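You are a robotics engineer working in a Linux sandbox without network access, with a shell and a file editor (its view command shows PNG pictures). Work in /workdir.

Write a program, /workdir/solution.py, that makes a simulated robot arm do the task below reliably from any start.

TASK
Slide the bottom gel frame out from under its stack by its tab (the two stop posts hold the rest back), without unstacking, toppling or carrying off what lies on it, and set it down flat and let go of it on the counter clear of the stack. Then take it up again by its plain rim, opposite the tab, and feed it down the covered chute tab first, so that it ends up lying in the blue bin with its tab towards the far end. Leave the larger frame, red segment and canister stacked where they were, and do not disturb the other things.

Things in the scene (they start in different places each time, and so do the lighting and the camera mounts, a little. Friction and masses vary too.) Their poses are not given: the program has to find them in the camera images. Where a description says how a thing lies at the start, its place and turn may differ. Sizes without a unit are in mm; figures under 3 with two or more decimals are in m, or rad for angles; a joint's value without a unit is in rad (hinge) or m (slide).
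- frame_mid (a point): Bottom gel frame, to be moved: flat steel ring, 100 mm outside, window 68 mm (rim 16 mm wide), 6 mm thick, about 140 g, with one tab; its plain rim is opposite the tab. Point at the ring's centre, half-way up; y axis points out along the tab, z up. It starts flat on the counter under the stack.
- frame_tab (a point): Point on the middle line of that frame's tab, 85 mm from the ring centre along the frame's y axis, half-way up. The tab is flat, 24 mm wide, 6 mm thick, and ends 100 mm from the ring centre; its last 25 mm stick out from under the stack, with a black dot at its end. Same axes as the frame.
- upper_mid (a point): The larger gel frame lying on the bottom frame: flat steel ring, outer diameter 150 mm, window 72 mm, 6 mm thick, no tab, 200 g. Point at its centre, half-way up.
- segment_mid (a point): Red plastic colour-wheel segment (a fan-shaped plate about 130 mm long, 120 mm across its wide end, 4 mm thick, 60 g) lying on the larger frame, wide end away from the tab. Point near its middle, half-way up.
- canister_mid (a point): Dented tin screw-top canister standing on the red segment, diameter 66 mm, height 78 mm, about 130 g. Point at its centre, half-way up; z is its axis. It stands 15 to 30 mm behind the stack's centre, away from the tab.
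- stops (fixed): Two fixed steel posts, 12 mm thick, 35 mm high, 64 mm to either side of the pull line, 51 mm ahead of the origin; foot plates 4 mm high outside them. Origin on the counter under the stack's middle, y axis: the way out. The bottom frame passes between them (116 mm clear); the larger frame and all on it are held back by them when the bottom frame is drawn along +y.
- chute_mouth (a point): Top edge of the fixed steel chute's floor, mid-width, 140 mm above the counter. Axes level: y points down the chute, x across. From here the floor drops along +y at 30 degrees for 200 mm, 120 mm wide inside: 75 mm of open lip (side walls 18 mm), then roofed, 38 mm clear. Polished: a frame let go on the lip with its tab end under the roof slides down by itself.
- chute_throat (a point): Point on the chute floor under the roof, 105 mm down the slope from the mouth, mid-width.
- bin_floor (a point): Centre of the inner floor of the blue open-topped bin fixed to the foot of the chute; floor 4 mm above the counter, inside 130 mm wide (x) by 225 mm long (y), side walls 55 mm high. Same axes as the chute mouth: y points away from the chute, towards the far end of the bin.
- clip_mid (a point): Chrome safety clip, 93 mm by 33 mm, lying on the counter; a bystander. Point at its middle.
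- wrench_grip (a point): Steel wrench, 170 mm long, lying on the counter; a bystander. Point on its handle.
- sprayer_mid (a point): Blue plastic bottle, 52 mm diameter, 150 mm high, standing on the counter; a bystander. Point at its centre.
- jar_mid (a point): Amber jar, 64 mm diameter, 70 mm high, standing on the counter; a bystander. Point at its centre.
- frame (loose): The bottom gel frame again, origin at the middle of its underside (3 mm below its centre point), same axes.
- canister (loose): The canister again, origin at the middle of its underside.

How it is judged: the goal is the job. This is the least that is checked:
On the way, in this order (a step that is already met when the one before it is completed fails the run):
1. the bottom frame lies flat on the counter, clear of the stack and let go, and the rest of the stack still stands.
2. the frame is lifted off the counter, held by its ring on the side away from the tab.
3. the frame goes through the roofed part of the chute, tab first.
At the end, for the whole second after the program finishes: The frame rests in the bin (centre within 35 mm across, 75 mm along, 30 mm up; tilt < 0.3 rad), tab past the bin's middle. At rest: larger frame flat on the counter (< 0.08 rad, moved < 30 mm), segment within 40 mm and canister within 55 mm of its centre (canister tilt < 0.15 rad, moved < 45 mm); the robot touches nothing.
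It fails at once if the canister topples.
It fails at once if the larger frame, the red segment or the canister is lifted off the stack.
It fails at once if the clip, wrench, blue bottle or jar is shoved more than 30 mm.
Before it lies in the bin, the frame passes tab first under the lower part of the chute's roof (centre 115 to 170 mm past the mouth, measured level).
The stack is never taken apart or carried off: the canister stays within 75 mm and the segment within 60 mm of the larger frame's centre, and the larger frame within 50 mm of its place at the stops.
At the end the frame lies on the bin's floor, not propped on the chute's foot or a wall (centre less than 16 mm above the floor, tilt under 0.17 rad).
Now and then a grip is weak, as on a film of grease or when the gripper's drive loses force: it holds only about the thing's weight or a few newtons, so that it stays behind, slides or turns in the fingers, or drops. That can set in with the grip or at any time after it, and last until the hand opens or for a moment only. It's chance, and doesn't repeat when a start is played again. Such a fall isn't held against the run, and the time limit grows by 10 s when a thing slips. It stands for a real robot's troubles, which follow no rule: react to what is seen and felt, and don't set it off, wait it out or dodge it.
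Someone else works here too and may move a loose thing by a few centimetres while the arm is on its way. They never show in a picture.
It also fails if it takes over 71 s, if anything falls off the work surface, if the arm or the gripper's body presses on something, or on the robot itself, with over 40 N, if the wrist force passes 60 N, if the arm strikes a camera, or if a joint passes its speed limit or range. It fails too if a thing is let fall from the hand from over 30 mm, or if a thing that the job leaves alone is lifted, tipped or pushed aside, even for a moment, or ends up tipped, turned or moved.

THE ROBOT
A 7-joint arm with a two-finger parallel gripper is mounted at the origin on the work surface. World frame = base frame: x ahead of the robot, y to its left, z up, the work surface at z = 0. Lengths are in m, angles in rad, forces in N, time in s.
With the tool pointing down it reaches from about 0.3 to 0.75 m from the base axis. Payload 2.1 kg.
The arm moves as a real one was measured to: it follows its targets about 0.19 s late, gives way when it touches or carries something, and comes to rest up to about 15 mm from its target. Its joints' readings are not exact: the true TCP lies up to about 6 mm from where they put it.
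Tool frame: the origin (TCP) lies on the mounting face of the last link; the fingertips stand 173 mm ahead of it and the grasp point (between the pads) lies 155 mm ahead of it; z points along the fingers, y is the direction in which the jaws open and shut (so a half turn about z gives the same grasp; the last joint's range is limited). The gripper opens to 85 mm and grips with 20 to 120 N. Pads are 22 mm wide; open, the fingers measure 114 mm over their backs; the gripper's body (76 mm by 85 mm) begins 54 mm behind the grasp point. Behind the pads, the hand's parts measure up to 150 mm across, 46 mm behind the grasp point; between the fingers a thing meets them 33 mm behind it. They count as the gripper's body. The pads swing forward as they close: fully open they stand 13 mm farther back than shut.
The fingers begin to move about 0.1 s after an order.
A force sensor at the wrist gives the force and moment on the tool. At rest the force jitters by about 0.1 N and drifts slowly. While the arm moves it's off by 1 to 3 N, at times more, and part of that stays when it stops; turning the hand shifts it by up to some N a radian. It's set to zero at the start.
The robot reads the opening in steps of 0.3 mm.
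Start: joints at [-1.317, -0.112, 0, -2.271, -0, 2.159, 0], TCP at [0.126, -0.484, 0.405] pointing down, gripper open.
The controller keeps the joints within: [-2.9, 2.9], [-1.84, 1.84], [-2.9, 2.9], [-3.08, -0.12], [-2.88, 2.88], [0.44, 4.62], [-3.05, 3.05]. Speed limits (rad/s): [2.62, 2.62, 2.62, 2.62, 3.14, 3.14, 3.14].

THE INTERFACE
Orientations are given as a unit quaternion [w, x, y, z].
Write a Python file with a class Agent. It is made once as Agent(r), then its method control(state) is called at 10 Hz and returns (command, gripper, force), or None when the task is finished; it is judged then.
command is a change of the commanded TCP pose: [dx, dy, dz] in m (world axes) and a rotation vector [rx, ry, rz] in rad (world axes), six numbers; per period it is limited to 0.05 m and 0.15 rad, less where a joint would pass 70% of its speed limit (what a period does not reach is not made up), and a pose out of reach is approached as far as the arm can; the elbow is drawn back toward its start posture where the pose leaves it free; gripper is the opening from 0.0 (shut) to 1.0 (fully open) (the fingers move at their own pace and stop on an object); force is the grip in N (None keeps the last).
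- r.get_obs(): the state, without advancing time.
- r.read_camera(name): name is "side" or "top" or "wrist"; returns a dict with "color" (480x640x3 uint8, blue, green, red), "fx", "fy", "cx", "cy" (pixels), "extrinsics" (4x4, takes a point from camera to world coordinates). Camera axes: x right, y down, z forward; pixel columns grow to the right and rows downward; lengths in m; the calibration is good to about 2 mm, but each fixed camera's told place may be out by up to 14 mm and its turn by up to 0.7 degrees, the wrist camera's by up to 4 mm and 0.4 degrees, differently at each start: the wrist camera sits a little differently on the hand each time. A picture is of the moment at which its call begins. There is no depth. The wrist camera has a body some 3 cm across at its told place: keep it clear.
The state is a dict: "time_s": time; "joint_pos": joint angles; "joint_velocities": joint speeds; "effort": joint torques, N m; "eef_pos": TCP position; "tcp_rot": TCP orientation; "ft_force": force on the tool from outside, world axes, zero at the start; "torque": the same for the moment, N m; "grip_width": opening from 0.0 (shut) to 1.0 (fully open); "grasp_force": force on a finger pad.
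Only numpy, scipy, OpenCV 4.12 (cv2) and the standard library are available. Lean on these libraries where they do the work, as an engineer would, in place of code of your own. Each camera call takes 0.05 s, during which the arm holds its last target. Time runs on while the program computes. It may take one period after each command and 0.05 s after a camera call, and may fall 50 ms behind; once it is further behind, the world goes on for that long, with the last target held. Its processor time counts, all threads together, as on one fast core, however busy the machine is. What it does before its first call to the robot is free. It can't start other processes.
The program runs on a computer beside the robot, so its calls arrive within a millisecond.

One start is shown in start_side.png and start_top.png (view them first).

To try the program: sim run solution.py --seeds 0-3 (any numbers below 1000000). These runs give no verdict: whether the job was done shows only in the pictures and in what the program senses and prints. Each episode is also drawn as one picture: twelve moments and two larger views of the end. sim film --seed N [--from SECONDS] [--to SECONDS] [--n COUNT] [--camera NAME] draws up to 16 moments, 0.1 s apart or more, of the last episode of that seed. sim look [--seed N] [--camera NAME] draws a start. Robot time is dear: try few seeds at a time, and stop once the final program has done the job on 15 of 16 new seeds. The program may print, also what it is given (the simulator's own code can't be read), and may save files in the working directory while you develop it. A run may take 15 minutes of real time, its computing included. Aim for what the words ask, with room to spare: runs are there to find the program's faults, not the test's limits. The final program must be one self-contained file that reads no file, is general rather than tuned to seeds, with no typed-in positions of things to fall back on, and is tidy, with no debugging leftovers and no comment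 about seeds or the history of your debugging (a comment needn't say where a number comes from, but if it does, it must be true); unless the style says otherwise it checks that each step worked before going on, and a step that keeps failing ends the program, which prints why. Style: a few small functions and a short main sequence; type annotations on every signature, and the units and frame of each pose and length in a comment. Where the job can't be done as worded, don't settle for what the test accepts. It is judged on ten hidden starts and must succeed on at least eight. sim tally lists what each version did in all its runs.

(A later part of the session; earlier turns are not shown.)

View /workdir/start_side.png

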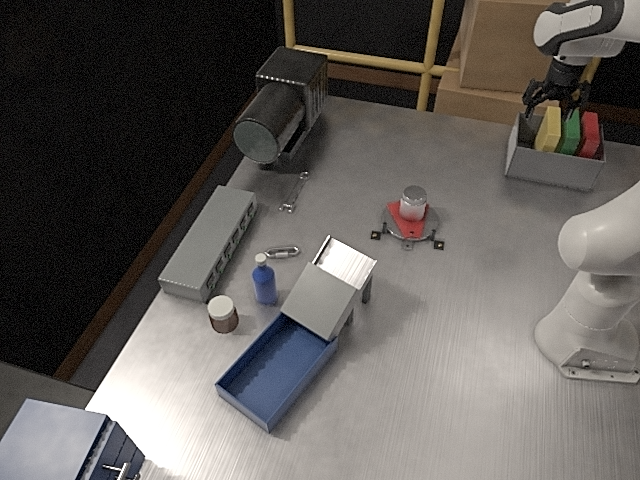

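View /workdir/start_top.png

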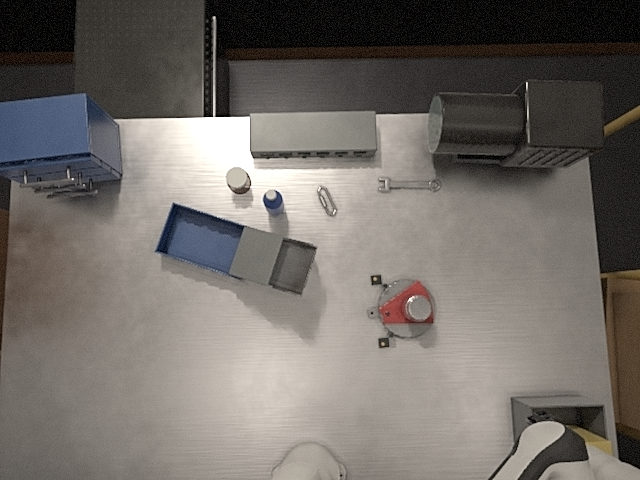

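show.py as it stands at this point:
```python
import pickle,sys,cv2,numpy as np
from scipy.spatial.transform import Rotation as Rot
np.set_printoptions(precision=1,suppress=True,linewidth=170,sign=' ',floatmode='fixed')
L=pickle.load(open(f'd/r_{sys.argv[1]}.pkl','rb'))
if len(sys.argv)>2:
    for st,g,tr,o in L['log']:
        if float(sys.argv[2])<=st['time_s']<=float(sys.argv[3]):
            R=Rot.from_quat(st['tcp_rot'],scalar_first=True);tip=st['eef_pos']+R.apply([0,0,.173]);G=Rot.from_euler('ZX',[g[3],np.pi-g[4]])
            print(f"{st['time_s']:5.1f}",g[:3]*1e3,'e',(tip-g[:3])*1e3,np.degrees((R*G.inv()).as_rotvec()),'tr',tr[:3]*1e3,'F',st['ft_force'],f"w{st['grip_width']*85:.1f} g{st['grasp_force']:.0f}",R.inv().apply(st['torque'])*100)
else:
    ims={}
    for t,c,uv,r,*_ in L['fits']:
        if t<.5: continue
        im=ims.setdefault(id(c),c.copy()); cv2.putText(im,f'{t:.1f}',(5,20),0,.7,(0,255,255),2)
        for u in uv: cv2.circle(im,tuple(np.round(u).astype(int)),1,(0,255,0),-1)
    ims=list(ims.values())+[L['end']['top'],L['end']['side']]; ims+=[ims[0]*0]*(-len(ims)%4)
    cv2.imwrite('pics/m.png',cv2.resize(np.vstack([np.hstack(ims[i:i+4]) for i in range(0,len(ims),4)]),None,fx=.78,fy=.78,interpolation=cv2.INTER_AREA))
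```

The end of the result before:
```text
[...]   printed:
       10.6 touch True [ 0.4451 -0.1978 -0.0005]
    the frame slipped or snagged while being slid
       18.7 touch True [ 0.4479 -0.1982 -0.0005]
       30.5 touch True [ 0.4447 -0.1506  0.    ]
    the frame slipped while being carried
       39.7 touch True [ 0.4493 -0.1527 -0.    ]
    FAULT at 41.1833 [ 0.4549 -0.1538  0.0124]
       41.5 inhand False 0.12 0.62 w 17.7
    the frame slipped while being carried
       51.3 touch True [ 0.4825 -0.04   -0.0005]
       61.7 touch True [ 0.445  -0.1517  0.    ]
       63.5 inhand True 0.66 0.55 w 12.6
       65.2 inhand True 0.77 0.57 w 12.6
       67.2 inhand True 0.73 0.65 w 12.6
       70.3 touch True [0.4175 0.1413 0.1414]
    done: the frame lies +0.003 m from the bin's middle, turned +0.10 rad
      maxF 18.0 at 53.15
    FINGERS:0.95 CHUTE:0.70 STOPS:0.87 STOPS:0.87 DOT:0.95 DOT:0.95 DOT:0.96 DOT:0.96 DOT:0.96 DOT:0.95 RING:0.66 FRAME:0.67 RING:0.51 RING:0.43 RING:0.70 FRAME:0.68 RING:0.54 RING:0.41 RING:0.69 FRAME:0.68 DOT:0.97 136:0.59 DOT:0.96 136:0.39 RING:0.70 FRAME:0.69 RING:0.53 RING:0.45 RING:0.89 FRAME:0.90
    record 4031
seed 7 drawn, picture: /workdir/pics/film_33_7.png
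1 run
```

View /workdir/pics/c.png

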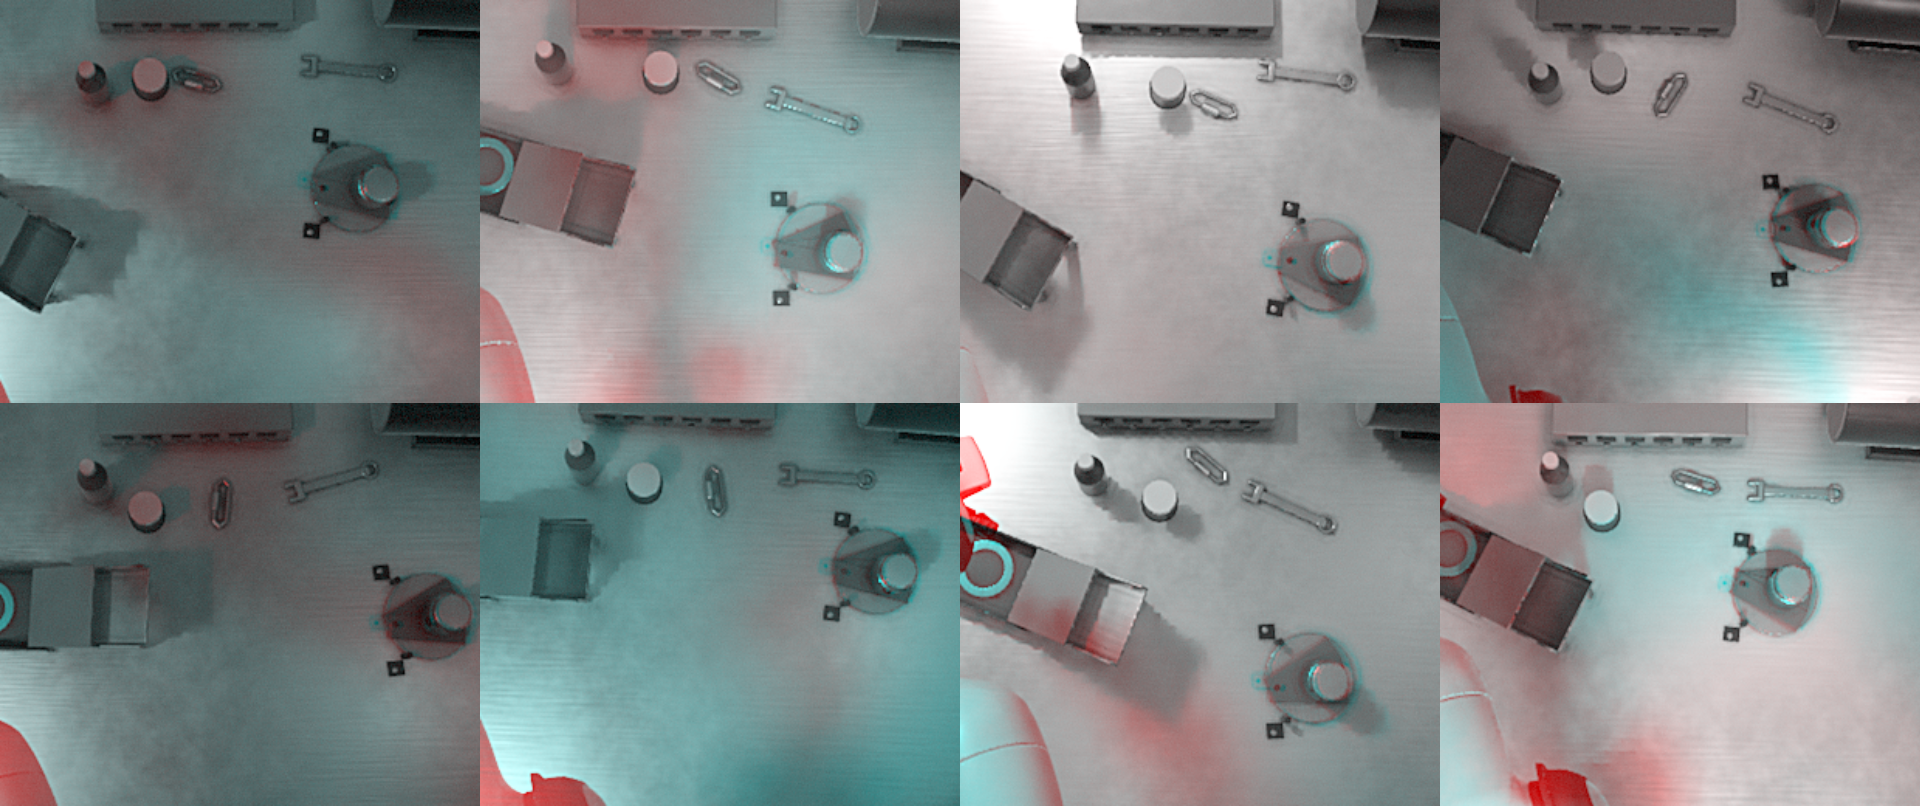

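```bash
cd /workdir; echo A; python3 show.py 4660 13.2 15.6 | cut -c1-125; echo B;  python3 show.py 4031 10.6 14 | cut -c1-125|awk 'NR%2'; echo C; python3 show.py 4031 30.8 33.5 | cut -c1-125; echo D; python3 show.py 4031 41 44.5 | cut -c1-125|awk 'NR%2'; echo E; python3 show.py 5715 37 45 | cut -c1-125|awk 'NR%3==0'; echo F; python3 show.py 5715 51.3 54 | cut -c1-125|awk 'NR%2'; python3 show.py 4031 51 56 | cut -c1-125|awk 'NR%3==0';python3 show.py 4031
```

View /workdir/pics/m.png

```text
A
 13.2 [ 378.5 -100.0    1.8] e [  1.4 -14.0  -0.3] [ 0.1  0.1  0.0] tr [-5.4 10.8 -0.8] F [-0.5 -4.1  2.5] w21.3 g60 [ -16.4 
 13.3 [377.7 -92.3   1.8] e [  1.5 -14.2  -0.3] [ 0.1  0.1  0.0] tr [-5.4 10.7 -0.8] F [-0.1 -4.4  3.4] w21.3 g60 [ -16.6 -11
 13.4 [376.9 -84.6   1.8] e [  1.6 -14.6  -0.3] [ 0.1  0.1  0.0] tr [-5.4 10.6 -0.7] F [-0.1 -4.4  3.2] w21.3 g60 [ -15.9 -10
 13.5 [376.1 -76.9   1.8] e [  1.6 -14.9  -0.3] [ 0.1  0.1  0.0] tr [-5.4 10.5 -0.7] F [ 0.2 -4.5  1.2] w21.3 g60 [ -16.4 -10
 13.6 [373.1 -70.1   1.8] e [  2.9 -13.6  -0.7] [ 0.1  0.3 -0.7] tr [-5.4 10.5 -0.6] F [ 0.2 -4.1  1.5] w27.3 g1 [ -1.6 -81.3
 13.7 [368.1 -64.3   1.8] e [  6.5 -11.5  -0.7] [ 0.1  0.3 -1.8] tr [-5.3 10.4 -0.5] F [ 0.1 -3.4  2.0] w27.3 g1 [ -8.5 -86.7
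 13.8 [363.0 -58.7   1.8] e [ 9.5 -9.6 -0.7] [ 0.1  0.3 -2.4] tr [-5.1 10.2 -0.3] F [ 1.4 -3.8  2.7] w27.3 g1 [-14.7 -79.1   
 13.9 [358.2 -53.1   1.8] e [11.2 -8.7 -0.8] [ 0.0  0.2 -2.8] tr [-5.1  9.8 -0.2] F [ 1.0 -2.3  1.7] w27.3 g1 [-23.8 -71.5   
 14.0 [353.4 -47.8   1.8] e [11.9 -8.2 -0.8] [ 0.0  0.1 -3.2] tr [-5.4  9.4 -0.0] F [ 0.0 -1.4  2.6] w27.3 g1 [-29.1 -65.5   
 14.1 [348.8 -42.6   1.8] e [11.5 -7.8 -0.8] [-0.0  0.1 -3.5] tr [-5.9  8.9  0.1] F [-0.2 -1.4  2.2] w27.3 g1 [-31.3 -60.0   
 14.2 [344.5 -37.7   1.8] e [11.4 -7.1 -0.4] [-0.0 -0.0 -3.4] tr [-6.4  8.4  0.3] F [ 1.7 -1.9  1.9] w14.1 g1 [-38.9 -34.2  -
 14.3 [355.9 -44.8   1.8] e [-6.3  5.8 -0.6] [ 0.0  0.2 -1.8] tr [-6.9  7.8  0.4] F [ 1.3 -0.7  1.8] w0.6 g1 [-38.3 -50.8  -0
 14.4 [355.9 -44.8   1.8] e [-9.1  7.8 -0.5] [ 0.0  0.3 -0.8] tr [-7.1  7.1  0.5] F [-0.5 -0.3  0.2] w0.0 g0 [ 8.1 -3.9 -0.6]
 14.5 [355.9 -44.8   1.8] e [-9.1  7.8 -0.6] [ 0.0  0.3 -0.2] tr [-6.7  6.3  0.6] F [-0.3 -0.1  0.0] w-0.0 g0 [12.6 -9.7 -0.3
 14.6 [355.9 -44.8   1.8] e [-12.0   6.8  -0.3] [-0.0  0.5 -0.0] tr [-5.4  5.1  0.7] F [-15.0  -1.6  21.4] w13.2 g11 [420.4  
 14.7 [355.9 -44.8   1.8] e [-13.6   5.4   0.7] [-0.0  0.6  0.1] tr [-3.8  3.8  0.8] F [-1.1 -0.4 -0.2] w28.2 g0 [12.0 -4.8 -
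 14.8 [355.9 -44.8   1.8] e [-8.5  4.8  2.5] [-0.1  0.1  0.2] tr [-2.2  2.7  0.6] F [-0.6 -0.4  0.1] w42.8 g0 [ 8.5 -6.5  0.1
 14.9 [355.9 -44.8   3.5] e [-3.9  4.2  2.2] [-0.1 -0.2  0.2] tr [-0.6  1.7  0.1] F [-0.6 -0.5 -0.1] w44.0 g0 [ 6.8 -5.1  0.1
 15.0 [355.9 -44.8   8.4] e [-1.2  3.6 -2.4] [-0.1 -0.4  0.2] tr [ 0.2  0.9 -0.6] F [-0.5 -0.7 -0.5] w44.0 g0 [ 7.1 -5.6  0.8
 15.1 [355.9 -44.8  15.7] e [-0.1  3.1 -9.6] [-0.1 -0.4  0.2] tr [ 0.4  0.2 -1.4] F [-0.1 -0.4  0.2] w44.0 g0 [ 8.4 -5.5 -0.4
 15.2 [355.9 -44.8  24.3] e [  0.4   2.6 -17.9] [-0.1 -0.5  0.3] tr [ 0.4 -0.5 -1.7] F [-0.6 -0.3 -0.3] w44.0 g0 [ 9.0 -4.5 -
 15.3 [355.9 -44.8  32.9] e [  0.2   1.9 -24.7] [-0.1 -0.3  0.3] tr [ 0.3 -1.0 -1.1] F [-0.6 -0.1 -0.8] w44.0 g0 [ 9.5 -3.4 -
 15.4 [355.9 -44.8  40.2] e [  0.0   1.1 -26.3] [-0.1 -0.0  0.3] tr [ 0.3 -1.4  0.5] F [-0.2  0.3 -0.7] w44.0 g0 [ 8.6 -3.7  
 15.5 [355.9 -44.8  45.1] e [  0.9   0.0 -21.6] [-0.2  0.1  0.2] tr [ 0.3 -1.6  2.1] F [ 0.6 -0.3 -0.6] w44.0 g0 [ 9.3 -3.7 -
B
 10.6 [ 444.8 -197.5   -4.4] e [ 0.4 -0.2  3.9] [ 0.1 -0.1  0.1] tr [ 4.4 -2.4 -2.2] F [-2.4  0.9  4.1] w44.0 g2 [44.0 17.6 -
 10.8 [ 444.8 -197.5    2.0] e [ 0.4 -0.2 -2.5] [ 0.1 -0.1  0.1] tr [ 4.2 -2.3 -2.2] F [-2.4  0.7  3.7] w44.0 g2 [53.9  7.7 -
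 11.1 [ 444.8 -197.5    2.0] e [ 3.4 -0.8 -1.1] [-0.0 -0.4  0.2] tr [ 4.1 -2.2 -1.9] F [-2.2  0.7  6.3] w30.9 g4 [76.2  1.8 -
 11.3 [ 444.8 -197.5    2.0] e [ 3.9 -1.3 -0.2] [-0.0 -0.5  0.1] tr [ 2.6 -1.8 -1.7] F [-0.3  0.1  1.9] w21.3 g60 [ 6.7  4.4 
 11.5 [ 444.8 -197.5    2.0] e [ 3.4 -1.3 -0.5] [-0.0 -0.5  0.0] tr [ 1.0 -1.2 -1.7] F [-0.4  0.3  2.4] w23.7 g9 [ 12.7  11.2
 11.7 [ 445.2 -196.3    2.0] e [ 2.9 -2.6 -0.5] [-0.0 -0.5 -0.1] tr [-0.4 -0.7 -1.4] F [-0.3 -0.3  2.4] w23.7 g7 [ 6.5 -6.6 -
 11.9 [ 446.5 -192.6    2.0] e [ 1.6 -6.1 -0.6] [-0.0 -0.5 -0.2] tr [-1.7 -0.1 -1.2] F [-0.8 -0.8  3.2] w23.7 g7 [  9.6 -27.7
 12.1 [ 448.7 -186.5    2.0] e [-0.1 -9.5 -0.6] [-0.0 -0.4 -0.2] tr [-2.7  1.1 -1.0] F [-0.8 -0.9  3.6] w23.7 g7 [ 13.8 -27.6
 12.3 [ 451.7 -178.3    2.0] e [ -2.0 -10.6  -0.6] [ 0.1 -0.4 -0.1] tr [-3.4  2.5 -0.8] F [-0.7 -0.6  3.8] w23.7 g5 [ 15.6 -2
 12.5 [ 453.1 -167.6    2.0] e [ -1.2 -11.7  -0.3] [ 0.1 -0.3 -0.1] tr [-3.6  3.5 -0.5] F [-1.3 -0.5  3.0] w12.3 g2 [  7.3 -1
 12.7 [ 451.9 -179.3    2.0] e [ 1.3  6.2 -0.6] [ 0.0 -0.2  0.0] tr [-3.8  4.0 -0.4] F [ 0.1  0.8  3.3] w0.0 g2 [-0.1 10.5  0
 12.9 [ 451.9 -179.3    2.0] e [ 0.2  6.2 -0.3] [ 0.1 -0.1 -0.1] tr [-4.2  3.4 -0.1] F [-7.2  1.5 10.0] w13.2 g5 [180.1   3.0
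 13.1 [ 451.9 -179.3    2.0] e [-6.0  5.2 -0.3] [ 0.3  0.5 -0.4] tr [-3.1  0.9 -0.0] F [-0.5 -0.4  0.4] w42.8 g0 [ 7.1 -8.6 -
 13.3 [ 451.9 -179.3    8.6] e [-4.7  2.5 -5.8] [ 0.2  0.3 -0.5] tr [-0.7 -0.9  0.1] F [-0.3 -0.2 -0.1] w44.0 g0 [ 8.5 -8.1 -
 13.5 [ 451.9 -179.3   24.5] e [  1.0   0.2 -18.4] [-0.1 -0.2 -0.4] tr [ 0.6 -1.7  0.1] F [-0.2 -0.5 -0.8] w44.0 g0 [ 7.5 -8.
 13.7 [ 451.9 -179.3   40.4] e [  3.2  -0.5 -24.0] [-0.1 -0.3 -0.3] tr [-0.1 -1.6  2.2] F [-0.8 -1.1 -0.8] w44.0 g0 [ 9.0 -7.
 13.9 [ 451.9 -179.3   47.0] e [ 3.9 -0.4 -9.4] [ 0.0 -0.1 -0.2] tr [-1.4 -1.5  5.2] F [-1.1  0.3 -0.5] w44.0 g0 [ 9.3 -7.4 -
C
 30.9 [ 445.9 -150.7    2.5] e [-1.1  0.1 -2.5] [ 0.1  0.0  0.0] tr [ 4.7 -1.7 -2.4] F [-3.9  1.3  5.2] w40.1 g3 [   2.8 -109
 31.0 [ 445.9 -150.7    2.5] e [ 0.0 -2.7 -1.2] [ 0.0 -0.2 -0.3] tr [ 4.9 -1.7 -2.1] F [-0.8 -0.6 -0.3] w26.7 g0 [-8.3 -5.5  
 31.1 [ 445.9 -150.7    2.5] e [ 1.6 -2.6 -0.5] [ 0.0 -0.3 -0.2] tr [ 4.9 -1.2 -1.9] F [ 0.9 -1.0  1.7] w12.6 g60 [-15.0  30.
 31.2 [ 445.9 -150.7    2.5] e [ 2.6 -1.2 -0.3] [ 0.0 -0.4 -0.0] tr [ 4.6 -0.7 -1.8] F [-0.1 -0.3 -1.2] w12.6 g60 [-5.9 -1.7 
 31.3 [ 445.9 -150.7    2.5] e [ 3.0  0.1 -0.4] [ 0.1 -0.4  0.1] tr [ 4.0 -0.4 -1.8] F [ 0.0 -0.1  0.7] w12.6 g61 [-9.3  0.5 
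 31.4 [ 445.9 -150.7    2.5] e [ 3.0  0.3 -0.5] [ 0.1 -0.4  0.1] tr [ 3.4 -0.5 -1.7] F [-0.5  0.4  0.6] w15.0 g8 [ 8.7 -8.4  
 31.5 [ 445.9 -150.7    4.3] e [ 3.0  0.3 -2.2] [ 0.1 -0.4  0.1] tr [ 2.8 -0.5 -1.6] F [-0.2  0.4 -0.3] w15.0 g7 [ 6.9 -7.2  
 31.6 [ 445.9 -150.7    9.1] e [ 3.0  0.3 -7.1] [ 0.1 -0.4  0.1] tr [ 2.2 -0.6 -1.5] F [-0.3  0.3 -0.3] w15.0 g7 [ 6.1 -5.3 -
 31.7 [ 445.9 -150.7   16.2] e [  3.0   0.3 -14.1] [ 0.1 -0.4  0.1] tr [ 1.6 -0.7 -1.3] F [-0.4  0.3 -0.7] w15.0 g7 [ 6.6 -7.
 31.8 [ 445.9 -150.7   23.9] e [  3.6   0.1 -20.8] [ 0.1 -0.5  0.1] tr [ 1.0 -0.7 -0.7] F [-0.6  0.3 -0.9] w15.0 g5 [ 1.3 -9.
 31.9 [ 445.9 -150.7   31.0] e [  4.1  -0.2 -23.5] [ 0.1 -0.5  0.1] tr [ 0.3 -0.7  0.7] F [-0.0  0.5 -1.7] w14.7 g3 [-5.0 -7.
 32.0 [ 445.9 -150.7   35.8] e [  4.8  -0.3 -20.2] [ 0.2 -0.5  0.0] tr [-0.5 -0.7  2.3] F [-0.7  0.4 -1.6] w0.6 g0 [ 0.9 -6.5
 32.1 [ 445.9 -150.7   35.8] e [ 5.6 -0.5 -9.8] [ 0.3 -0.5  0.0] tr [-1.4 -0.6  3.9] F [-0.5  0.6  0.7] w0.0 g0 [ 1.2 -5.8 -0
 32.2 [ 445.9 -150.7   35.8] e [ 5.8 -0.6 -0.8] [ 0.2 -0.6  0.1] tr [-2.6 -0.5  4.8] F [-0.5  0.4 -0.3] w0.0 g0 [ 1.2 -4.4  0
 32.3 [ 445.9 -150.7   35.8] e [ 4.2 -0.6  3.9] [ 0.2 -0.7  0.2] tr [-3.7 -0.4  4.8] F [-0.1  0.4 -0.1] w0.0 g0 [ 0.2 -4.9 -0
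 32.4 [ 445.9 -150.7   35.8] e [ 1.3 -0.2  4.1] [ 0.1 -0.5  0.2] tr [-4.6 -0.3  4.0] F [ 0.1 -0.2  1.0] w13.2 g0 [ 0.9 -5.8  
 32.5 [ 445.9 -150.7   35.8] e [-2.2  0.6  2.1] [ 0.2 -0.2  0.1] tr [-4.8 -0.3  3.2] F [-0.1  1.1  0.2] w28.2 g0 [ 1.4 -7.5 -
 32.6 [ 445.9 -150.7   35.8] e [-4.3  1.1  1.0] [ 0.2  0.0  0.1] tr [-4.4 -0.4  2.8] F [-0.7  0.1 -0.5] w39.8 g0 [ 1.1 -6.8  
 32.7 [ 445.9 -150.7   37.5] e [-4.4  1.1 -0.8] [ 0.2  0.1  0.1] tr [-3.5 -0.6  2.6] F [-0.5  0.1 -0.1] w40.1 g0 [ 1.0 -6.8 -
 32.8 [ 445.9 -150.7   42.4] e [-4.3  1.1 -5.7] [ 0.2  0.1  0.0] tr [-2.6 -0.8  2.4] F [-0.4 -0.1  0.0] w40.1 g0 [ 1.6 -6.7 -
 32.9 [ 445.9 -150.7   49.7] e [ -3.3   0.7 -12.3] [ 0.1 -0.0  0.0] tr [-1.8 -1.0  2.3] F [-0.5  0.3 -0.4] w40.1 g0 [ 2.1 -6.
 33.0 [ 445.9 -150.7   58.3] e [ -1.2  -0.0 -18.8] [ 0.0 -0.2  0.0] tr [-1.1 -1.2  2.6] F [-0.2  0.8 -0.8] w40.1 g0 [ 0.2 -5.
 33.1 [ 445.9 -150.7   66.9] e [  0.4  -0.5 -22.3] [ 0.0 -0.1  0.1] tr [-0.9 -1.1  3.3] F [-0.9  0.0 -0.2] w40.1 g0 [ 1.7 -4.
 33.2 [ 445.9 -150.7   74.2] e [  1.4  -0.6 -21.2] [ 0.1 -0.1  0.1] tr [-0.9 -1.1  4.5] F [-0.1  0.1 -1.3] w40.1 g0 [ 2.3 -4.
 33.3 [ 445.9 -150.7   79.1] e [  1.8  -0.5 -15.6] [ 0.1 -0.1  0.0] tr [-1.2 -0.9  5.6] F [-0.1 -0.5 -1.0] w40.1 g0 [ 2.0 -3.
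 33.4 [ 445.9 -150.7   80.8] e [ 2.0 -0.4 -6.7] [ 0.1 -0.2  0.0] tr [-1.6 -0.8  6.3] F [ 0.6 -0.1 -0.9] w40.1 g0 [ 2.1 -5.5 -
 33.5 [ 445.9 -150.7   83.3] e [ 2.2 -0.7 -1.2] [ 0.0 -0.3  0.0] tr [-2.0 -0.7  6.3] F [ 0.5  0.2  0.4] w40.1 g0 [ 1.5 -5.5  
D
 41.1 [ 451.1 -153.6   30.9] e [  3.6   0.0 -25.2] [-0.1 -0.5 -0.0] tr [ 1.2  0.4 -0.3] F [-0.2  0.1 -2.5] w12.6 g60 [-7.6 -6
 41.3 [ 451.1 -153.6   37.5] e [  4.4  -0.5 -15.5] [-0.0 -0.3 -0.1] tr [-0.3  0.5  2.9] F [ 0.1 -0.5 -0.3] w12.6 g60 [-7.4 -5
 41.5 [ 451.1 -153.6   37.5] e [ 5.6 -1.0  1.4] [-0.1 -0.6 -0.1] tr [-2.2  0.8  5.2] F [-0.2  0.3  0.2] w17.7 g0 [ 1.7 -3.7 -
 41.7 [ 451.1 -153.6   30.8] e [-0.3  0.8  9.6] [ 0.0 -0.3 -0.1] tr [-3.9  1.0  3.9] F [-0.1 -0.2  0.0] w17.7 g0 [-0.2 -4.7 -
 41.9 [ 451.1 -153.6   15.8] e [-6.4  2.8 18.7] [ 0.3  0.5 -0.1] tr [-3.0  0.4  2.6] F [-0.9  0.7 -0.2] w0.0 g0 [ 1.3 -5.0 -0
 42.1 [ 451.1 -153.6    3.8] e [-7.1  2.8 17.9] [ 0.3  0.5 -0.1] tr [-0.2 -0.7  0.5] F [ 0.1  0.4  0.2] w0.0 g0 [ 0.1 -5.4  0
 42.3 [ 451.1 -153.6    2.0] e [-3.5  1.4  5.2] [ 0.2  0.3 -0.2] tr [ 2.3 -1.8 -1.6] F [-3.2  0.4 13.2] w0.0 g7 [ 19.4 -73.5 
 42.5 [ 451.1 -153.6    2.0] e [ 1.2 -0.4  5.3] [ 0.1 -0.0 -0.2] tr [ 3.0 -2.0 -3.2] F [-2.1  0.1  8.0] w0.0 g5 [ -4.0 -53.2 
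 42.7 [ 451.1 -153.6    2.0] e [ 2.5 -0.2  5.6] [ 0.0 -0.2 -0.1] tr [ 2.5 -1.9 -5.3] F [-0.2  2.1  6.3] w13.2 g3 [37.1 -4.6 -
 42.9 [ 451.1 -153.6    2.0] e [ 2.3  0.2  3.8] [ 0.0 -0.2 -0.1] tr [ 1.5 -1.8 -7.4] F [-1.0  2.4 11.4] w39.8 g6 [ 38.5 -38.9
 43.1 [ 451.1 -153.6    8.6] e [ 2.4  0.2 -2.7] [ 0.0 -0.2 -0.1] tr [ 0.6 -1.9 -9.0] F [-0.4  1.7  7.8] w40.1 g4 [ 30.6 -15.0
 43.3 [ 451.1 -153.6   24.5] e [  2.5   0.1 -18.5] [ 0.0 -0.2 -0.1] tr [-0.4 -2.0 -9.9] F [-0.2  0.8  2.4] w40.1 g1 [17.2  0.
 43.5 [ 451.1 -153.6   40.4] e [  2.8  -0.8 -31.3] [ 0.0 -0.3 -0.2] tr [-1.4 -2.0 -7.6] F [ 0.4  0.1 -1.3] w40.1 g0 [ 1.1 -6.
 43.7 [ 451.1 -153.6   47.0] e [  3.9  -1.6 -20.2] [ 0.1 -0.2 -0.2] tr [-2.6 -1.5 -4.4] F [ 0.4  1.2  0.3] w40.1 g0 [ 1.5 -5.
 43.9 [ 451.1 -153.6   57.2] e [  3.5  -1.4 -14.2] [ 0.0 -0.4 -0.2] tr [-4.2 -0.9 -1.2] F [ 0.1 -0.5 -0.2] w53.0 g0 [ 0.4 -5.
 44.1 [ 451.1 -153.6   86.3] e [ -0.0  -0.0 -31.4] [ 0.2 -0.0 -0.2] tr [-5.2 -0.5  0.3] F [-0.4 -1.0 -0.6] w80.9 g0 [ 0.2 -4.
 44.3 [ 451.1 -153.6  130.5] e [ -1.3   0.7 -49.5] [ 0.3  0.2 -0.2] tr [-5.1 -0.6  2.3] F [-1.0  0.7 -0.6] w85.1 g0 [ 1.8 -5.
E
 37.3 [ 546.1 -114.1  222.5] e [-24.7 -11.1   1.2] [ 5.7 -0.6 10.7] tr [ 1.1  0.4  4.1] F [-0.7  0.1 -1.0] w12.6 g60 [ 54.1 -
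 37.6 [ 557.9 -102.1  222.5] e [-10.2  -5.1   2.6] [ 2.5 -1.0  3.9] tr [ 5.3 -3.4  3.3] F [-0.2 -0.7 -0.4] w19.5 g0 [56.0 -5.
 37.9 [ 556.5 -103.5  222.5] e [ 4.7 -0.7 -3.0] [ 0.2 -0.2 -0.8] tr [ 5.9 -3.1  2.7] F [-0.5 -0.0 -0.1] w0.0 g0 [61.9 -2.4 -3
 38.2 [ 537.7 -122.7  222.5] e [21.9 10.0 -0.7] [-5.2  0.9 -8.2] tr [ 3.6 -1.5  4.4] F [-1.1  0.2  0.9] w0.0 g0 [61.2 -0.5 -2
 38.5 [ 505.5 -155.6  222.5] e [31.7 20.7 -1.3] [ -6.7   0.0 -11.6] tr [-1.2  0.1  4.9] F [-1.1  0.2  0.3] w0.0 g0 [47.8 -0.4
 38.8 [ 476.1 -185.6  222.5] e [ 15.8  11.1   3.6] [ -5.3  -1.8 -10.4] tr [-4.3  2.4  4.7] F [ 0.1 -0.6  0.6] w0.0 g0 [ 20.2 
 39.1 [ 464.3 -197.7  222.5] e [ 5.6  7.8  0.3] [-2.2 -2.5 -3.5] tr [-3.5  5.6  2.6] F [-1.4 -0.1 -0.3] w0.0 g0 [  8.7 -16.0 
 39.4 [ 464.3 -197.7  216.3] e [-4.9  6.1  5.0] [-0.4 -0.8  0.2] tr [-2.1  2.8  3.2] F [-1.1 -0.8  0.3] w0.0 g0 [  6.4 -14.1 
 39.7 [ 464.3 -197.7  198.4] e [-4.9  3.0 14.9] [ 0.0  0.1  0.2] tr [ 0.5 -0.1  2.3] F [-0.6 -1.0  0.9] w0.0 g0 [  1.5 -11.2 
 40.0 [ 464.3 -197.7  170.9] e [-1.0  0.6 21.0] [ 0.2  0.6  0.1] tr [ 3.6 -1.7  1.1] F [-1.2 -0.7 -0.2] w0.0 g0 [  0.5 -11.4 
 40.3 [ 464.3 -197.7  136.8] e [ 2.4 -0.6 22.7] [ 0.1  0.3  0.1] tr [ 2.7 -1.5 -0.1] F [-0.9  0.5  1.2] w0.0 g0 [  1.4 -10.9 
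 40.6 [ 464.3 -197.7   99.9] e [-0.6  0.5 24.7] [ 0.1  0.2  0.1] tr [ 2.2 -1.4  0.1] F [-0.9 -0.9 -0.1] w0.0 g0 [  3.6 -11.7 
 40.9 [ 464.3 -197.7   64.4] e [  0.5   0.0  24.4] [ 0.0  0.1  0.1] tr [ 2.2 -1.6 -0.8] F [-0.8 -1.5  0.4] w0.0 g0 [  3.1 -11
 41.2 [ 464.3 -197.7   34.3] e [  0.1   0.0  18.5] [ 0.1  0.2  0.1] tr [ 2.0 -1.7 -1.3] F [-0.7 -1.3  0.6] w0.0 g0 [  2.1 -10
 41.5 [ 464.3 -197.7   12.9] e [-0.3  0.2 13.4] [ 0.0  0.1  0.0] tr [ 2.0 -1.7 -1.1] F [-0.7 -0.7 -1.3] w0.0 g0 [  3.5 -10.6 
 41.8 [ 464.3 -197.7    2.7] e [-1.7  0.7  6.0] [ 0.0  0.1  0.0] tr [ 2.5 -1.9 -1.4] F [-1.4 -1.0 -0.2] w0.0 g0 [  3.2 -11.0 
 42.1 [ 464.3 -197.7    2.0] e [-0.2  0.0  5.9] [ 0.0 -0.2 -0.0] tr [ 3.0 -2.1 -3.1] F [-2.0 -0.5  4.7] w-0.0 g2 [ 29.1 -29.9
 42.4 [ 464.3 -197.7    2.0] e [ 0.9  0.8  6.1] [ 0.1 -0.3  0.1] tr [ 3.1 -2.1 -6.6] F [-1.9  0.6  7.4] w13.2 g4 [51.0 -6.4 -
 42.7 [ 464.3 -197.7    3.7] e [ 1.7  2.1  2.4] [ 0.0 -0.4  0.2] tr [ 2.4 -3.2 -9.7] F [-1.5  1.5  8.6] w39.8 g4 [51.9 17.7 -
 43.0 [ 464.3 -197.7   24.5] e [  1.6   0.7 -18.1] [ 0.0 -0.4  0.1] tr [  1.3  -4.3 -11.6] F [-0.9  0.6  2.6] w40.1 g1 [22.3 
 43.3 [ 464.3 -197.7   45.3] e [  2.0  -2.7 -30.3] [ 0.1 -0.4 -0.3] tr [ 0.3 -3.9 -7.7] F [-0.7 -2.1  0.6] w40.1 g0 [  3.0 -1
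 43.6 [ 464.3 -197.7   63.7] e [  4.0  -2.6 -22.7] [ 0.2 -0.5 -0.1] tr [-1.4 -2.3 -2.9] F [-0.4 -0.9 -0.6] w53.0 g0 [  3.1 -1
 43.9 [ 464.3 -197.7  145.4] e [  1.0  -0.5 -67.5] [ 0.5  0.2  0.4] tr [-3.2 -1.1  1.1] F [-0.0 -2.0 -0.8] w85.1 g0 [  4.4 -1
 44.2 [ 466.0 -194.7  240.0] e [  2.7  -3.8 -52.8] [ 0.4 -0.3  5.6] tr [-4.4 -0.8  5.3] F [ 0.3  0.9  2.2] w85.1 g0 [  0.8 -1
 44.5 [ 473.2 -182.6  240.0] e [-9.2 -8.1 13.7] [-0.3 -1.3 13.6] tr [-5.8 -0.2  2.3] F [-1.0  0.2  1.4] w85.1 g0 [  0.2 -15.4
 44.8 [ 478.7 -173.4  240.0] e [-12.5  -1.1  -5.0] [  0.4   0.8  10.9] tr [-1.9 -1.0 -1.0] F [-1.6 -0.0 -1.6] w85.1 g0 [ 3.5 
F
 51.3 [ 489.1 -185.1    2.6] e [-1.1 -0.0 -2.5] [-0.1 -0.1  0.0] tr [ 3.9  0.1 -2.0] F [-2.0  0.4  4.2] w40.1 g2 [-52.8  28.8
 51.6 [ 489.1 -185.1    2.6] e [ 0.9 -1.3 -1.3] [-0.2 -0.3  0.0] tr [ 4.3  0.1 -1.6] F [ 1.9 -0.7  0.7] w26.7 g0 [35.5  2.9 -
 51.8 [ 489.1 -185.1    2.6] e [ 2.6 -1.0 -0.5] [-0.3 -0.4  0.1] tr [ 3.7  0.7 -1.3] F [ 0.5 -0.7 -0.2] w12.9 g59 [ 4.9  5.1 
 52.0 [ 489.1 -185.1    2.6] e [ 2.7 -0.6 -0.5] [-0.3 -0.4  0.1] tr [ 2.6  1.0 -1.1] F [ 0.8 -0.7  0.1] w15.3 g5 [13.8 -0.3 -
 52.2 [ 489.1 -185.1    9.2] e [ 2.7 -0.6 -7.1] [-0.3 -0.4  0.1] tr [ 1.5  1.2 -0.9] F [ 0.6 -0.5 -0.1] w15.3 g4 [ 8.9 -2.0  
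 52.4 [ 489.1 -185.1   24.0] e [  2.7  -0.7 -20.9] [-0.3 -0.4  0.1] tr [ 0.5  1.5 -0.1] F [ 0.5 -0.5 -0.8] w15.3 g3 [10.0 -0.
 52.6 [ 489.1 -185.1   35.9] e [  2.8  -1.2 -20.0] [-0.2 -0.2  0.1] tr [-0.6  1.8  2.9] F [ 0.5 -0.5 -0.1] w0.9 g0 [ 6.5  1.1
 52.8 [ 489.1 -185.1   35.9] e [ 3.9 -2.0 -0.6] [-0.4 -0.3  0.1] tr [-1.8  2.3  5.4] F [ 1.2  0.0  0.5] w0.0 g0 [ 8.8 -0.4 -0
 53.0 [ 489.1 -185.1   35.9] e [ 0.6 -0.9  3.8] [-0.4 -0.2  0.1] tr [-3.2  3.1  4.5] F [ 0.3 -0.6  0.8] w13.2 g0 [ 7.3  0.0  
 53.2 [ 489.1 -185.1   35.9] e [-4.6  1.1  0.4] [-0.2  0.3  0.1] tr [-2.8  3.2  3.4] F [ 0.5 -0.3  0.1] w39.8 g0 [ 7.0  0.9 -
 53.4 [ 489.1 -185.1   42.5] e [-4.6  1.1 -6.2] [-0.2  0.3  0.1] tr [-1.0  2.8  3.2] F [ 0.5 -0.2 -0.1] w40.1 g0 [ 7.3  0.5  
 53.6 [ 489.1 -185.1   58.4] e [ -1.0  -0.2 -18.8] [-0.3 -0.1  0.0] tr [ 0.6  2.4  3.6] F [ 0.0 -0.4 -1.3] w40.1 g0 [ 8.5  0.
 53.8 [ 489.1 -185.1   74.3] e [  1.5  -1.3 -20.7] [-0.3 -0.1 -0.1] tr [ 0.7  2.6  5.5] F [ 0.9 -0.5 -0.4] w40.1 g0 [ 8.6  0.
 54.0 [ 489.1 -185.1   80.9] e [ 1.4 -1.0 -6.3] [-0.3 -0.1 -0.2] tr [ 0.1  3.1  7.1] F [ 0.2  0.0 -0.4] w40.1 g0 [ 7.4  1.7  
 51.2 [481.4 -39.7  -4.4] e [ 1.0 -0.3  3.9] [ 0.0 -0.0  0.0] tr [ 5.4  1.0 -2.2] F [-0.8 -0.6  1.6] w44.0 g1 [ 3.9 -8.1 -0.6
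 51.5 [481.4 -39.7   2.0] e [ 1.2 -0.3 -2.5] [-0.0 -0.1 -0.0] tr [ 4.8  1.1 -2.6] F [-3.8 -0.1  5.2] w44.0 g3 [ 83.9 -14.7  -
 51.9 [481.4 -39.7   2.0] e [ 5.8 -0.8 -0.0] [-0.1 -0.6 -0.0] tr [ 3.5  1.4 -2.1] F [-0.1 -0.4  0.1] w21.3 g59 [ 2.3 -5.4 -0.
 52.1 [481.4 -39.7   2.0] e [ 5.4 -0.7 -0.3] [-0.1 -0.6 -0.0] tr [ 0.1  1.8 -2.0] F [ 0.6 -0.6  2.1] w21.3 g59 [-23.2 -15.3  
 52.5 [477.1 -27.8   2.0] e [  8.7 -11.5  -0.3] [-0.1 -0.5  0.2] tr [-3.1  2.3 -1.8] F [ 0.6 -2.4  3.9] w21.3 g60 [-34.0 -49.
 52.8 [472.9 -15.9   2.0] e [ 4.4 -9.2 -0.3] [-0.1 -0.0  0.1] tr [-5.8  4.0 -1.6] F [ 1.0 -3.0  2.5] w21.3 g60 [-54.2 -77.0  
 53.0 [472.9 -15.9   2.0] e [-0.5  0.0 -0.2] [-0.1  0.2  0.1] tr [-6.4  5.1 -1.4] F [ 1.0 -2.1  2.2] w21.3 g60 [-50.7 -57.2  
 53.4 [472.9 -15.9   2.0] e [-8.0  1.8 -1.8] [-0.1  0.8  0.2] tr [-4.0  4.6 -0.8] F [-0.6 -0.5 -0.3] w44.0 g0 [ 8.1 -7.0 -0.3
 53.6 [472.9 -15.9  15.8] e [ -2.2   1.7 -13.0] [-0.1  0.2  0.2] tr [ 0.0  3.6  0.0] F [ 0.0 -0.5  0.1] w44.0 g0 [ 8.0 -6.8 -
 54.0 [472.9 -15.9  40.4] e [  4.9   1.3 -22.8] [-0.2 -0.7  0.2] tr [-0.5  2.6  2.6] F [ 0.1  0.2  0.5] w44.0 g0 [ 7.3 -6.9 -
 54.2 [472.9 -15.9  49.5] e [ 3.8  0.9 -2.6] [-0.3 -0.4  0.2] tr [-3.3  2.0  5.5] F [-0.1  0.2  0.3] w44.0 g0 [ 5.6 -6.8 -0.9
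 54.5 [472.9 -15.9  87.1] e [ -1.4   0.8 -30.1] [-0.3 -0.0  0.2] tr [-4.6  1.4  3.7] F [-0.6 -0.2 -0.6] w84.2 g0 [ 8.2 -5.7 -
 54.9 [472.9 -15.9 165.9] e [  0.2   0.3 -60.7] [-0.3  0.3 -0.0] tr [-3.3  1.0  7.0] F [ 0.6 -1.1 -2.6] w85.1 g0 [ 7.3 -7.3 -
 55.1 [474.2 -22.3 240.0] e [  1.6   6.3 -31.1] [-0.4 -0.2  5.8] tr [-4.8  0.9  7.9] F [ 1.1 -2.7 -0.0] w85.1 g0 [ 6.7 -4.4 -
 55.5 [479.0 -44.7 240.0] e [-9.4 16.4  9.6] [-0.3 -1.0 14.3] tr [-4.8  0.4  3.5] F [-1.1  0.3 -0.0] w85.1 g0 [10.9 -8.0 -0.6
 55.8 [484.0 -68.3 240.0] e [-12.7  14.7  -4.0] [  0.0   0.6  15.3] tr [-0.4 -0.0  1.3] F [-0.2 -0.0 -1.4] w85.1 g0 [ 4.8 -8.
```

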